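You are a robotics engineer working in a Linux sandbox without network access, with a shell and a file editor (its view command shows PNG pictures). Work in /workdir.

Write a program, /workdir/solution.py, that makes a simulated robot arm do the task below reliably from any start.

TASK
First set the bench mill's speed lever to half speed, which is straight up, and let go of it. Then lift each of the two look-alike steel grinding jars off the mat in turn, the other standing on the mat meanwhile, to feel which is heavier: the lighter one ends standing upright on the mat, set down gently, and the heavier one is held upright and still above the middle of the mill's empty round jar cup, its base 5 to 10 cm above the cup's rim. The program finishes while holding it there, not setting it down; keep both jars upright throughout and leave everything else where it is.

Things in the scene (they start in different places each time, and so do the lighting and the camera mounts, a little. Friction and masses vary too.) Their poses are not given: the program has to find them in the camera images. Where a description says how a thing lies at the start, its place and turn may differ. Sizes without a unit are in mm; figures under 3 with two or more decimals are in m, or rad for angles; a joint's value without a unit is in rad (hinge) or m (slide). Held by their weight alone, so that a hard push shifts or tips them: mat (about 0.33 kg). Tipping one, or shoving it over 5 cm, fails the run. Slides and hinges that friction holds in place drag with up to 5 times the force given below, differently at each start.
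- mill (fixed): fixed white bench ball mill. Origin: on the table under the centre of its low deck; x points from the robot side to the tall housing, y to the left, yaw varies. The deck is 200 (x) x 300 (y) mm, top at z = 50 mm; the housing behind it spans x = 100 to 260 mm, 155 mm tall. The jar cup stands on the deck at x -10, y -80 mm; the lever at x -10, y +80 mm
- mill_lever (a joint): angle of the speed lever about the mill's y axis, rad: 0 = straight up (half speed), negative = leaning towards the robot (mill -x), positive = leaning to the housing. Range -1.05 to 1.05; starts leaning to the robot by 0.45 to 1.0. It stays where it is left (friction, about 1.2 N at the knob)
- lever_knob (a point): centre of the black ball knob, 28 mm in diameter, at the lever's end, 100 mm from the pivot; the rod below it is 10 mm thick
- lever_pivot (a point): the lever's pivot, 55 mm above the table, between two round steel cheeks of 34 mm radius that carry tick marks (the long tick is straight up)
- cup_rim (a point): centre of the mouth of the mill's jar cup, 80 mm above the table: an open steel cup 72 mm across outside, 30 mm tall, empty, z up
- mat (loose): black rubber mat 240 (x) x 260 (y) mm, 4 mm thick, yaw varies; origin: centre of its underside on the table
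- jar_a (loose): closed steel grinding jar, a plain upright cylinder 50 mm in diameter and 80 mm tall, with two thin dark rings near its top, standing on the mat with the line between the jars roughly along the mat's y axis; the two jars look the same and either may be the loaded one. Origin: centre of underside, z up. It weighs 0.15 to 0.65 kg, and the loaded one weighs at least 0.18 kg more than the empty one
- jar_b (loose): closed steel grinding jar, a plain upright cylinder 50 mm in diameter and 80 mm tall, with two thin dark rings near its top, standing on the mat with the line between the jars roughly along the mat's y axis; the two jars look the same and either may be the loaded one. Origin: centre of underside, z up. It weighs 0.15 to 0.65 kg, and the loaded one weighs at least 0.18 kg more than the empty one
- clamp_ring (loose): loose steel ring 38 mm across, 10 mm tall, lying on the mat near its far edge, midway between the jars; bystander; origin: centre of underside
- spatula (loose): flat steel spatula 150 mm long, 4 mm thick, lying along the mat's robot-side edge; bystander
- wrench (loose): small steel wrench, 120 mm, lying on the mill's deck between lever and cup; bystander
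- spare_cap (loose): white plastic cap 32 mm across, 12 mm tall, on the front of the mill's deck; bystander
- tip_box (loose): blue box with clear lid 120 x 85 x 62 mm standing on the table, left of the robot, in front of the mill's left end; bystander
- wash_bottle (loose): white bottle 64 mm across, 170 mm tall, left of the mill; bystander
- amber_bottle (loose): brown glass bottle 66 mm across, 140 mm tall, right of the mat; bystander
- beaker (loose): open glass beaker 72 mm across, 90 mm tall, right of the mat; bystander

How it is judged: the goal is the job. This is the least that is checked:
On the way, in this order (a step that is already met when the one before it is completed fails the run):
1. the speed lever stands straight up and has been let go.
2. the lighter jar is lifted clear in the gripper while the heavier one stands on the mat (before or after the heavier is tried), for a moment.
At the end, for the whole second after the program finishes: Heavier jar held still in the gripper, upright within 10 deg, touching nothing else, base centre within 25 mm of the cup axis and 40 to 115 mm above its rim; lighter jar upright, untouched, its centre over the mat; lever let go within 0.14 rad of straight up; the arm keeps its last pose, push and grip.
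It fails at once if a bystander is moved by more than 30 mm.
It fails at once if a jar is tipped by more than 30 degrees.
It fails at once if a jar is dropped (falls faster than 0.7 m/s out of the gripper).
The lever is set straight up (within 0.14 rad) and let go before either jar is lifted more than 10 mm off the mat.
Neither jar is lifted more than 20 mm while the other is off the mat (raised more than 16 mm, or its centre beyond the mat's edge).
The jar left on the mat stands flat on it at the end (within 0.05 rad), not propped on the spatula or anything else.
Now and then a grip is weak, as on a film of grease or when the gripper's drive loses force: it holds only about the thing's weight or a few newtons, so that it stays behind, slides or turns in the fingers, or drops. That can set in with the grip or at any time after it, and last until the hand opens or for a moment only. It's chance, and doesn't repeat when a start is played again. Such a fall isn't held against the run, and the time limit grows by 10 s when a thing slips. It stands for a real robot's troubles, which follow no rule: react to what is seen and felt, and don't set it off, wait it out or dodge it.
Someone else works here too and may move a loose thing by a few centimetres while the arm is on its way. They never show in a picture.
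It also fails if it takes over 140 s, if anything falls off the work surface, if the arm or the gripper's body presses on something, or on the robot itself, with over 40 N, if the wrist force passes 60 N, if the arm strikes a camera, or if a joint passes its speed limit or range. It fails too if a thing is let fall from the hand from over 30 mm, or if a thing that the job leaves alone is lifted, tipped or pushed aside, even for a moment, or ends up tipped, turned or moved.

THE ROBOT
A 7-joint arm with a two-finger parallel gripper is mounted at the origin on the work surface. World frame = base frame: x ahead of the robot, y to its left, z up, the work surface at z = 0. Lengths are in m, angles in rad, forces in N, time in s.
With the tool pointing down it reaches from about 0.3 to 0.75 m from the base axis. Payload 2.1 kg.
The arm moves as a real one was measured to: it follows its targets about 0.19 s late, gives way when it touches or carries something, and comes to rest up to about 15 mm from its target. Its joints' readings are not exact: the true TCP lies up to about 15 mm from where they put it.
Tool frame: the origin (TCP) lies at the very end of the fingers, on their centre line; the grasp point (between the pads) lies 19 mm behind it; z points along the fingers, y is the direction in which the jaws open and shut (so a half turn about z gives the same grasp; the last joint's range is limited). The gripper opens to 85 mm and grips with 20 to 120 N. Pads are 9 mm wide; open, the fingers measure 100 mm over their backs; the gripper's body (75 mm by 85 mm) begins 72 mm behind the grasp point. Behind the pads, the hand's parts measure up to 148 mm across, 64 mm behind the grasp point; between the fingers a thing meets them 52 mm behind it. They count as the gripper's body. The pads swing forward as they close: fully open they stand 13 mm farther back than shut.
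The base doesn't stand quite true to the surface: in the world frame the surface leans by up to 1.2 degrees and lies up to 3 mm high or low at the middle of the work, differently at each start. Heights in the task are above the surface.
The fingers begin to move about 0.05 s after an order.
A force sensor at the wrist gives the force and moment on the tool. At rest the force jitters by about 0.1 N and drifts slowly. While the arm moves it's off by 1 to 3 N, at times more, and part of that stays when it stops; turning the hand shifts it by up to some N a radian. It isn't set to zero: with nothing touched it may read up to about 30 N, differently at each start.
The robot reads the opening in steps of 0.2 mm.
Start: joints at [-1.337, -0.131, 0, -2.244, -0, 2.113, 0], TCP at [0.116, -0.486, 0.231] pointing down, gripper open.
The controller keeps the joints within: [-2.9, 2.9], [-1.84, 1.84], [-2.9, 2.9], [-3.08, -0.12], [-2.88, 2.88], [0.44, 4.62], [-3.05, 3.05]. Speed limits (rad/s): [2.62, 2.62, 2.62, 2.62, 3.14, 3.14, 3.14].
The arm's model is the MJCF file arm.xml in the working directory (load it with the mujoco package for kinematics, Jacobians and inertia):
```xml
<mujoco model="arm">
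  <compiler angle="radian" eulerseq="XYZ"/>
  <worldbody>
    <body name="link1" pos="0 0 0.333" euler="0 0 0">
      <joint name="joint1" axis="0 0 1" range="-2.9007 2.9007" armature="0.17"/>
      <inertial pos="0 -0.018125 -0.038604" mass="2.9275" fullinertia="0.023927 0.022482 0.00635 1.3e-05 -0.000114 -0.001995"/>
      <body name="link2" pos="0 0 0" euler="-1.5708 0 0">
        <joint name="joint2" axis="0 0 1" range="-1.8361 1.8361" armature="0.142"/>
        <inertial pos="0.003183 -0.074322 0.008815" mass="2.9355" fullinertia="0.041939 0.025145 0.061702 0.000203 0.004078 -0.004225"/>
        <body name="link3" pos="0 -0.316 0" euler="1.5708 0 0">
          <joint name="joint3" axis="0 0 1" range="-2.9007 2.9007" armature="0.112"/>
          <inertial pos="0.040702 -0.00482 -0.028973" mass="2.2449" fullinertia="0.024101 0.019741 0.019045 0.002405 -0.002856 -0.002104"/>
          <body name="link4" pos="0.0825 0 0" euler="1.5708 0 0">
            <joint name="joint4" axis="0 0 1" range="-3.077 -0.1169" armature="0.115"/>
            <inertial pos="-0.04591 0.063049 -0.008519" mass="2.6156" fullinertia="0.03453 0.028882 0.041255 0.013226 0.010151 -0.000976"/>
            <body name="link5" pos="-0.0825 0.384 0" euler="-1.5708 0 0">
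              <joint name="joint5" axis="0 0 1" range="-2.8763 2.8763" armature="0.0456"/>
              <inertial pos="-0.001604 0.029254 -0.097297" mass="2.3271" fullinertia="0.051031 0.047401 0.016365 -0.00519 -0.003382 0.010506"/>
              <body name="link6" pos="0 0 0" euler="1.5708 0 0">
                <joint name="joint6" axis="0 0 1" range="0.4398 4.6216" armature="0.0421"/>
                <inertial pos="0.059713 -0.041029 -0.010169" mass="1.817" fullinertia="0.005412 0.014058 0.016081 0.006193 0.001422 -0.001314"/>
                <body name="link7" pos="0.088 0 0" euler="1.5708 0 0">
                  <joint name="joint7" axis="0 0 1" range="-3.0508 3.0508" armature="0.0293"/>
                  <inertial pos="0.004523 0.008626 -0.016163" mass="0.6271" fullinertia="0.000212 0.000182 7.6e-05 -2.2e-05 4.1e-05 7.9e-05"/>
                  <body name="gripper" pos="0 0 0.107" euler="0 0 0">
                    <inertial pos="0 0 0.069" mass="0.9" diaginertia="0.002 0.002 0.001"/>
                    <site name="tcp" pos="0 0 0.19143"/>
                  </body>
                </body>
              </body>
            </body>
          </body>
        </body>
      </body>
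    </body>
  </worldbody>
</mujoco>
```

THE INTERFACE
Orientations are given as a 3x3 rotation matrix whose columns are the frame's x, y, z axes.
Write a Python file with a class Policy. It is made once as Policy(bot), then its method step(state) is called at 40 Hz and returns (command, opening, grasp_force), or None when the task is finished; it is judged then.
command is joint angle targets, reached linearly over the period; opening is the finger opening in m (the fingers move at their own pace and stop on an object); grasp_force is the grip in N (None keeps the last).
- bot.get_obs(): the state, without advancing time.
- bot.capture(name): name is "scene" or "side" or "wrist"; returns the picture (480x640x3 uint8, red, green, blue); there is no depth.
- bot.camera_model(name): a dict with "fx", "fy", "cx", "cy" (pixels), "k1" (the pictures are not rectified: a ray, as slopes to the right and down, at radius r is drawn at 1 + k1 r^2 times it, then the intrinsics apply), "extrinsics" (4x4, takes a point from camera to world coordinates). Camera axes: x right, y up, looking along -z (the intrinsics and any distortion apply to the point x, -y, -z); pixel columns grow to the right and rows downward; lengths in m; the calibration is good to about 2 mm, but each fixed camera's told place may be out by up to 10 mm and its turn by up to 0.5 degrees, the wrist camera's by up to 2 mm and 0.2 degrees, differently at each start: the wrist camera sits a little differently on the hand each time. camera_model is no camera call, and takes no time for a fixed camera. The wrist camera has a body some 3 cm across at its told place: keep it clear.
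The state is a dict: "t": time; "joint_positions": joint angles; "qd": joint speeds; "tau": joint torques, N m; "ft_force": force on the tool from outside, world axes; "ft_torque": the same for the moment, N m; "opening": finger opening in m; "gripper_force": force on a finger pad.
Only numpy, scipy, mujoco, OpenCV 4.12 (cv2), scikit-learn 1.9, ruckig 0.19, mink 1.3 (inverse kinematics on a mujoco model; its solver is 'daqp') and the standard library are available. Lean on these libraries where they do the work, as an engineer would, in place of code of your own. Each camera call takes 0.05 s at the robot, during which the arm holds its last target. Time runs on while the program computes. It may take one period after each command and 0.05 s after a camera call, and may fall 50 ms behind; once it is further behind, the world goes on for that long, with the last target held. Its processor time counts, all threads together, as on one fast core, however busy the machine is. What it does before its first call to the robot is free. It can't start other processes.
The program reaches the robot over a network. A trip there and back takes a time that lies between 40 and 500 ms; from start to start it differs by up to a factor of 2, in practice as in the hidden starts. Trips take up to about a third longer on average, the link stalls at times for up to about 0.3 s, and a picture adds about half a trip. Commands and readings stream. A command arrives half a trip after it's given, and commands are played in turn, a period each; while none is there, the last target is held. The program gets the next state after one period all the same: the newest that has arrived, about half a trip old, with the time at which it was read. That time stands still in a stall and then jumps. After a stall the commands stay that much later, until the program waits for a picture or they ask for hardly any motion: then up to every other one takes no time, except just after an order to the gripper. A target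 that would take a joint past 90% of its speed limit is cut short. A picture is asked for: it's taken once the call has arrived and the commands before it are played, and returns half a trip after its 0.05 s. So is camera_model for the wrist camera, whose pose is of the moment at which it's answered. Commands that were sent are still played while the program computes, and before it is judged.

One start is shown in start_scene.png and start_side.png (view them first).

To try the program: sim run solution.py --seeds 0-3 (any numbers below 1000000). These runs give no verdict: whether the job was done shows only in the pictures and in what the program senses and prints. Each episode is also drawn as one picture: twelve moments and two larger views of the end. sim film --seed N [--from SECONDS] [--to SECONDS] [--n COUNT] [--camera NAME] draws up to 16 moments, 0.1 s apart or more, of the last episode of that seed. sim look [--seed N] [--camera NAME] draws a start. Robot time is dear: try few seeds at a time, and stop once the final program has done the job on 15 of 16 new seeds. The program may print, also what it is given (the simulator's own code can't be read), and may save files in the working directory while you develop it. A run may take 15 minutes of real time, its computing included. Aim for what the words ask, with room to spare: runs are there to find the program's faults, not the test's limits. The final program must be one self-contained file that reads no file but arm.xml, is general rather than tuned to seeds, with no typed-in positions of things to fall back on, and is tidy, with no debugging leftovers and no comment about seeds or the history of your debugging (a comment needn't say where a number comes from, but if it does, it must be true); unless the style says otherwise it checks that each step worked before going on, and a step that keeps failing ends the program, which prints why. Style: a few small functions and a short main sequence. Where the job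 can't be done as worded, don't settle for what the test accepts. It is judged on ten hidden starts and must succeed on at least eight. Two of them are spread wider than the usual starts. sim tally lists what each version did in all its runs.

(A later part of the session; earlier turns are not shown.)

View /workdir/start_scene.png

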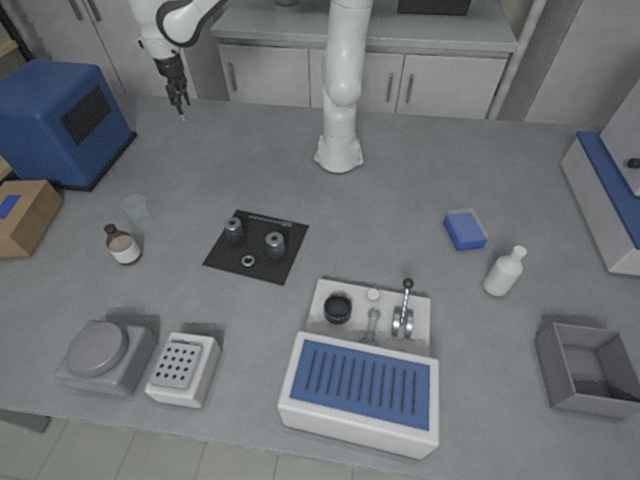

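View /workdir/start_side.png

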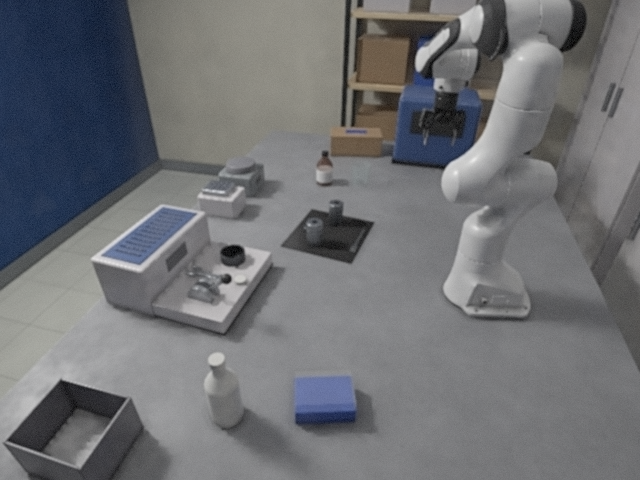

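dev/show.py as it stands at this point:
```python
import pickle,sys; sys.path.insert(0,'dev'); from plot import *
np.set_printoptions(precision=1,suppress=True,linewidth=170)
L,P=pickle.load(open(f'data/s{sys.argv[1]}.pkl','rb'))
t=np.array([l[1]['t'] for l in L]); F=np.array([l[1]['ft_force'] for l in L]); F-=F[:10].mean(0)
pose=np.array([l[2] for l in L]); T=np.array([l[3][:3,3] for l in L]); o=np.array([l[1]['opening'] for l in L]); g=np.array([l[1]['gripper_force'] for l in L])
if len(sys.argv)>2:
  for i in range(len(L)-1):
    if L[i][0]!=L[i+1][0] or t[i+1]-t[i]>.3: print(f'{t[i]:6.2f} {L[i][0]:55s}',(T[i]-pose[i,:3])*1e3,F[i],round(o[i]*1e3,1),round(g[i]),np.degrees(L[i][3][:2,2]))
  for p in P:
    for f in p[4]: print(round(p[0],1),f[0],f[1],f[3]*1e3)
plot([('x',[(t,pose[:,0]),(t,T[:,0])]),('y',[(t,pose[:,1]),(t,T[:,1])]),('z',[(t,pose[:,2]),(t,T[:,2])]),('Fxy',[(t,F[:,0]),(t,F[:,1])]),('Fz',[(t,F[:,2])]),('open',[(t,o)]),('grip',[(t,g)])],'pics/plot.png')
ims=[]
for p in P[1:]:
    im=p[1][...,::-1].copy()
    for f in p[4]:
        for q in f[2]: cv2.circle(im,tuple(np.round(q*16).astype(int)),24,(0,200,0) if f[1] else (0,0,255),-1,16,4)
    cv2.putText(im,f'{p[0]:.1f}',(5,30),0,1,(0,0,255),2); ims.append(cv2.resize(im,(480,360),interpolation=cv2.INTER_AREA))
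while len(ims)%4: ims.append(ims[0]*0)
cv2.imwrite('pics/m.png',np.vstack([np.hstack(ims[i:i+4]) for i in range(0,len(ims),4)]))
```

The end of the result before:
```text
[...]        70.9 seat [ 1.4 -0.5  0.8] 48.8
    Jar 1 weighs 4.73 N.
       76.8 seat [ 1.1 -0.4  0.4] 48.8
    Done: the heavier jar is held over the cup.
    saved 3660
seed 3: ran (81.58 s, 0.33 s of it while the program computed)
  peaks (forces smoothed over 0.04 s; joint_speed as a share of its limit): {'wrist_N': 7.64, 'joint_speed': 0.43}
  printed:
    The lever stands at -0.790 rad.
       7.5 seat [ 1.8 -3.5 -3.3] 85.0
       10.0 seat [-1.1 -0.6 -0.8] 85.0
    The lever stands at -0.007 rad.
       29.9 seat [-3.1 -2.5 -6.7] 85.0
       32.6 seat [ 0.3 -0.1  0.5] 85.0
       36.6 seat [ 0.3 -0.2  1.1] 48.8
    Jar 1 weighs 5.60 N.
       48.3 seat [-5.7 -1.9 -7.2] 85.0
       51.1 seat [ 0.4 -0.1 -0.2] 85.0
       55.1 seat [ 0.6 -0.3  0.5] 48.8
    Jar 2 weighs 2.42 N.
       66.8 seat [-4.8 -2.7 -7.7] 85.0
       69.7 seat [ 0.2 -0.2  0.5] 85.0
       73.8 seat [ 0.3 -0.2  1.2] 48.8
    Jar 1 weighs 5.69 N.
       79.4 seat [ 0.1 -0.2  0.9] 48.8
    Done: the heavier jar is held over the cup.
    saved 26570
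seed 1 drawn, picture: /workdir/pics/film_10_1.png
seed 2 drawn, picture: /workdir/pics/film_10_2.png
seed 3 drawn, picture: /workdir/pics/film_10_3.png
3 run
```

View /workdir/pics/film_10_2.png

```bash
cd /workdir; python dev/show.py 3 v | grep -v "/wait " | cut -c1-150 | awk 'NR<45 || /lower|True|False/'
```

View /workdir/pics/m.png

View /workdir/pics/plot.png

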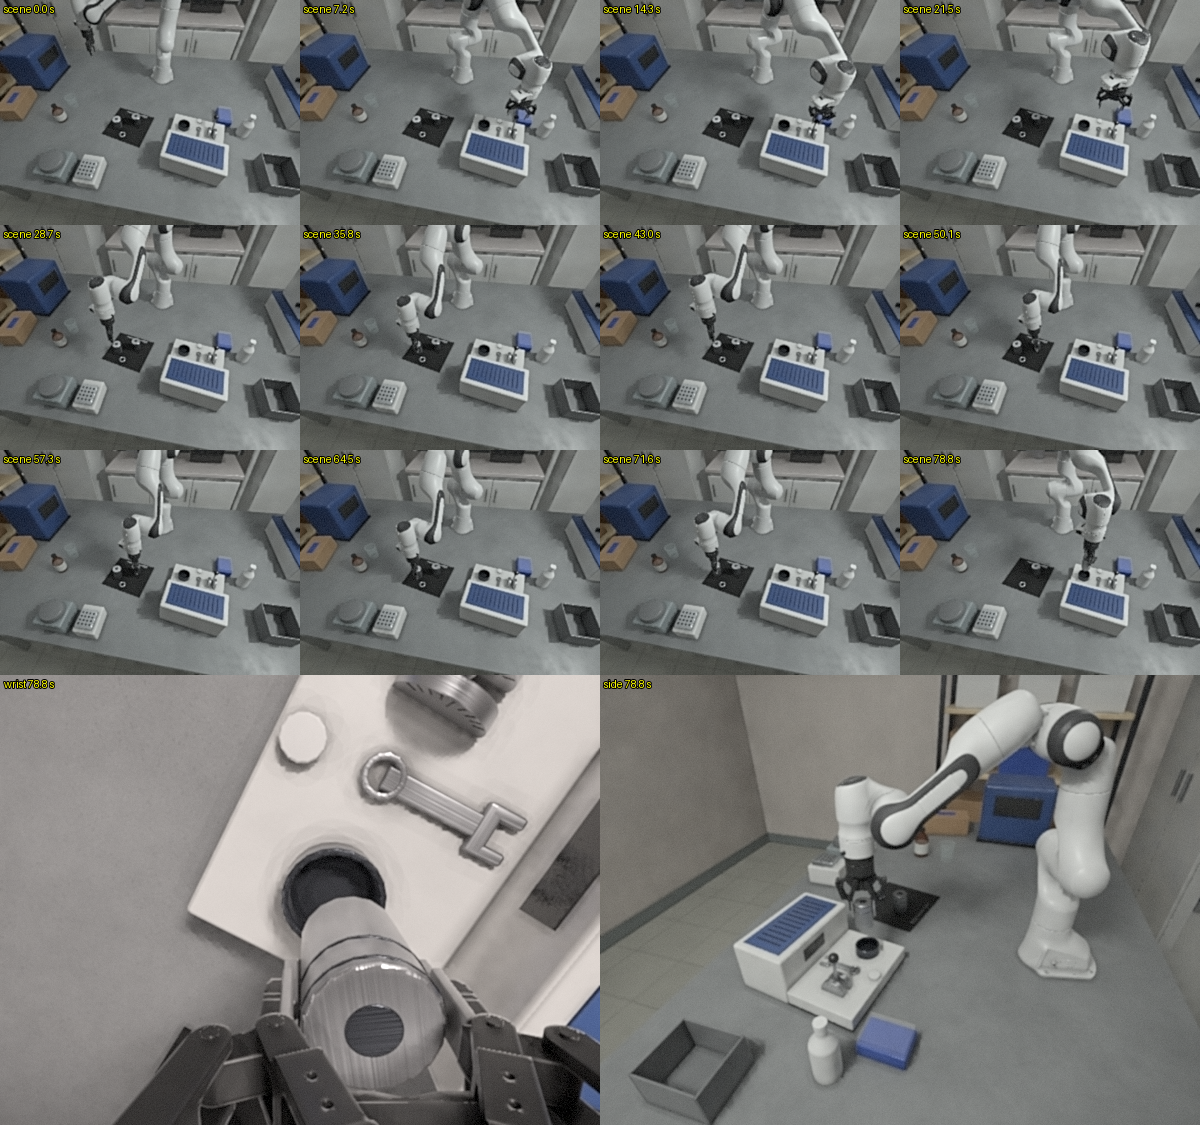

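```text
  0.19 survey                                                  [-0. -0.  0.] [ 0.3  0.1 -0.1] 85.4 0 [ 0.  -0.1]
  3.19 set_lever/read_lever/look_from/move/follow              [-93.5 -90.6   5.5] [-1.5  0.2 -1.2] 85.0 0 [1.2 0. ]
  4.22 set_lever/read_lever/look_from/rest/until_steady        [0.7 0.1 0.1] [-0.1  0.1 -0.2] 85.0 0 [0. 0.]
  4.24 set_lever/swing_lever/move/follow                       [0.7 0.  0.1] [-0.1  0.2 -0.3] 85.0 0 [0. 0.]
  5.78 set_lever/swing_lever/move/follow                       [ 66.1 -46.6  63.4] [ 0.6 -1.6  0.5] 85.0 0 [0.3 0.1]
  6.68 set_lever/swing_lever/straddle/move/follow              [ 2.2  1.1 42.5] [-0.4  0.8  0.5] 85.0 0 [0.2 0.1]
  7.51 set_lever/swing_lever/straddle/rest/until_steady        [ 0.4  0.6 -2.2] [-0.3 -0.1 -0.4] 85.0 0 [ 0.1 -0. ]
  7.53 set_lever/swing_lever/straddle/move/follow              [ 0.4  0.6 -2.2] [-0.2 -0.1 -0.4] 85.0 0 [ 0.1 -0. ]
  8.47 set_lever/swing_lever/straddle/move/follow              [-1.6 -3.6 -3.3] [-0.2 -0.1 -0.2] 85.0 0 [ 0.1 -0. ]
  9.20 set_lever/swing_lever/straddle/settle/rest/until_steady [ 0.8 -1.4  1.4] [-0.2 -0.1 -0.5] 85.0 0 [ 0. -0.]
 10.03 set_lever/swing_lever/straddle/settle/rest/until_steady [ 0.9 -1.  -0.2] [-0.3  0.  -0.2] 85.0 0 [ 0. -0.]
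 11.62 set_lever/swing_lever/pinch/fingers/until_steady        [ 0.6 -1.4 -0.3] [-2.4 -2.5  3.4] 25.1 48 [ 0. -0.]
 13.63 set_lever/swing_lever/follow                            [-28.7  -2.5  -5.5] [-3.4 -0.1 -2.1] 25.1 46 [-1.2 -0.4]
 14.43 set_lever/swing_lever/settle/rest/until_steady          [-9.2 -2.  -1.7] [-3.3 -0.2 -0.3] 25.1 45 [-1.2 -0.4]
 15.39 set_lever/swing_lever/settle/rest/until_steady          [-4.5 -1.9 -1.4] [-3.2 -0.4 -0. ] 25.1 45 [-0.8 -0.3]
 16.29 set_lever/swing_lever/settle/rest/until_steady          [-0.3 -1.6 -1.2] [-3.4 -1.1 -0.8] 25.1 45 [-0.1 -0.1]
 17.44 set_lever/swing_lever/let_go/fingers/rest/until_steady  [ 1.7 -1.  -0. ] [-0.4  0.1  0.2] 79.8 0 [ 0.1 -0. ]
 17.58 set_lever/swing_lever/let_go/fingers/until_steady       [ 1.7 -1.   0. ] [-0.3  0.1 -0.3] 85.0 0 [ 0.1 -0. ]
 18.60 set_lever/swing_lever/let_go/move/follow                [  1.4  -1.1 -72.4] [ 0.6  0.9 -1.2] 85.0 0 [-0.3 -0.1]
 19.50 set_lever/read_lever/look_from/move/follow              [-7.3 63.9 -7.3] [ 0.2  0.4 -1. ] 85.0 0 [-0.1 -0.1]
 20.39 set_lever/read_lever/look_from/rest/until_steady        [ 1.2 -1.7  0.2] [-0.4 -0.1 -0.3] 85.0 0 [-0.1  0. ]
 20.42 find_jars/look_from/move/follow                         [ 1.2 -1.7  0.1] [-0.3 -0.1 -0.5] 85.0 0 [-0.1  0. ]
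 23.08 find_jars/look_from/move/follow                         [47.7 64.6 -3.1] [-1.3  1.  -0.7] 85.0 0 [-0.4  0.1]
 24.06 find_jars/look_from/rest/until_steady                   [-0.8 -0.2 -0.1] [ 0.   0.2 -0.2] 85.0 0 [-0.3  0.1]
 24.07 compare_jars/weigh/hover/look_from/move/follow          [-0.8 -0.2 -0.1] [ 0.1  0.2 -0.2] 85.0 0 [-0.3  0.1]
 26.13 compare_jars/weigh/hover/look_from/move/follow          [37.6 30.2 83.8] [1.4 2.1 1. ] 85.0 0 [ 0.1 -0.1]
 27.05 compare_jars/weigh/hover/look_from/rest/until_steady    [-0.2  0.3 -3.9] [ 0.1 -0.  -0.1] 85.0 0 [-0.2  0.2]
 27.07 compare_jars/weigh/straddle/move/follow                 [-0.2  0.3 -3.9] [ 0.  -0.1 -0.1] 85.0 0 [-0.2  0.2]
 29.02 compare_jars/weigh/straddle/move/follow                 [-1.9 -1.  45.9] [ 0.9 -0.1 -0.3] 85.0 0 [ 0.1 -0.1]
 29.84 compare_jars/weigh/straddle/rest/until_steady           [-1.7  2.1 -2.1] [ 0.1  0.1 -0.1] 85.0 0 [-0.1  0.1]
 29.86 compare_jars/weigh/straddle/move/follow                 [-1.7  2.  -2.1] [0.2 0.  0.1] 85.0 0 [-0.1  0.1]
 30.80 compare_jars/weigh/straddle/move/follow                 [-3.8 -1.4 -6.7] [0.2 0.2 0. ] 85.0 0 [-0.1  0.1]
 31.60 compare_jars/weigh/straddle/settle/rest/until_steady    [-1.1  2.1  0.5] [ 0.1  0.1 -0. ] 85.0 0 [-0.1  0.1]
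 32.53 compare_jars/weigh/straddle/settle/rest/until_steady    [-0.  -0.2  0.3] [-0.2 -0.1 -0.1] 85.0 0 [-0.1  0. ]
 32.58 compare_jars/weigh/downward_force                       [-0.  -0.2  0.3] [ 0.  -0.2 -0. ] 85.0 0 [-0.1  0.1]
 33.57 compare_jars/weigh/downward_force                       [-0.  -0.2  0.2] [ 0.1 -0.1 -0.2] 85.0 0 [-0.1  0.1]
 34.41 compare_jars/weigh/pinch/fingers/until_steady           [ 1.2 -1.1  0.9] [-3.   2.6  6.7] 48.8 50 [ 0.1 -0.1]
 35.36 compare_jars/weigh/move/follow                          [ -2.2   1.9 -35.8] [ 0.5  0.2 -6.1] 48.8 49 [-0.7  0.6]
 36.20 compare_jars/weigh/rest/until_steady                    [ 0.   0.  -1.1] [ 0.2  0.4 -5.8] 48.8 49 [-0.4  0.3]
 36.60 compare_jars/weigh/downward_force                       [ 0.   0.1 -1.1] [ 0.1  0.1 -5.8] 48.8 49 [-0.4  0.3]
 36.62 compare_jars/put_back/lower/move/follow                 [-0.   0.1 -1.1] [-0.1  0.2 -5.8] 48.8 49 [-0.4  0.3]
 39.34 compare_jars/put_back/lower/move/follow                 [-3.   2.6  4.4] [ 0.7  0.3 -5.4] 48.8 49 [-0.6  0.4]
 40.30 compare_jars/put_back/lower/downward_force              [-3.   2.6  0.3] [-1.9  1.8  1.5] 48.8 49 [-0.6  0.4]
 41.18 compare_jars/put_back/let_go/fingers/rest/until_steady  [-0.6  0.5 -0.2] [0.1 0.2 0.2] 85.0 0 [-0.1  0.1]
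 55.11 hold_over_cup/put_back/lower/move/follow                [ 2.1 -0.4  3.6] [ 0.2  0.2 -2.4] 48.8 48 [-0.1  0. ]
 57.84 hold_over_cup/put_back/lower/move/follow                [-1.3  0.8  8.9] [ 0.1  0.1 -3. ] 48.8 48 [-0.3  0.1]
 58.79 hold_over_cup/put_back/lower/downward_force             [-1.5  0.9  0.2] [-1.3  0.9  2.5] 49.0 49 [-0.4  0.1]
4.2 mill True [641.5  87.3   6.1   1.1 -18.9  33.7]
4.2 knob True [-790.5    2.8   13.6]
7.5 knob True [557.3 171.3 131.1]
10.0 knob True [557.1 170.9 131.6]
20.4 mill True [641.1  87.1   5.7  -0.1 -16.5  33.8]
20.4 knob True [-6.6  3.3 13.5]
24.1 jar True [ 414.1 -206.6   76.9]
24.1 jar True [ 354.8 -302.8   76.5]
27.1 jar True [ 357.  -297.7   79.8]
29.9 jar True [ 359.2 -294.4   84.4]
32.6 jar True [ 359.1 -294.8   84.2]
36.6 jar True [ 359.5 -294.8  122.2]
43.1 jar True [ 354.  -295.9   79.1]
45.5 jar True [ 416.2 -204.    80.3]
48.3 jar True [ 417.9 -200.4   85.4]
51.1 jar True [ 418.  -200.4   85.6]
55.1 jar True [ 419.9 -201.4  128.4]
61.5 jar True [ 415.1 -203.8   79.9]
63.9 jar True [ 354.2 -295.7   78.9]
66.8 jar True [ 356.5 -291.8   84.4]
69.7 jar True [ 356.4 -292.3   84.1]
73.8 jar True [ 357.8 -293.4  125.7]
79.4 jar True [632.7   5.7 237.4]
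```

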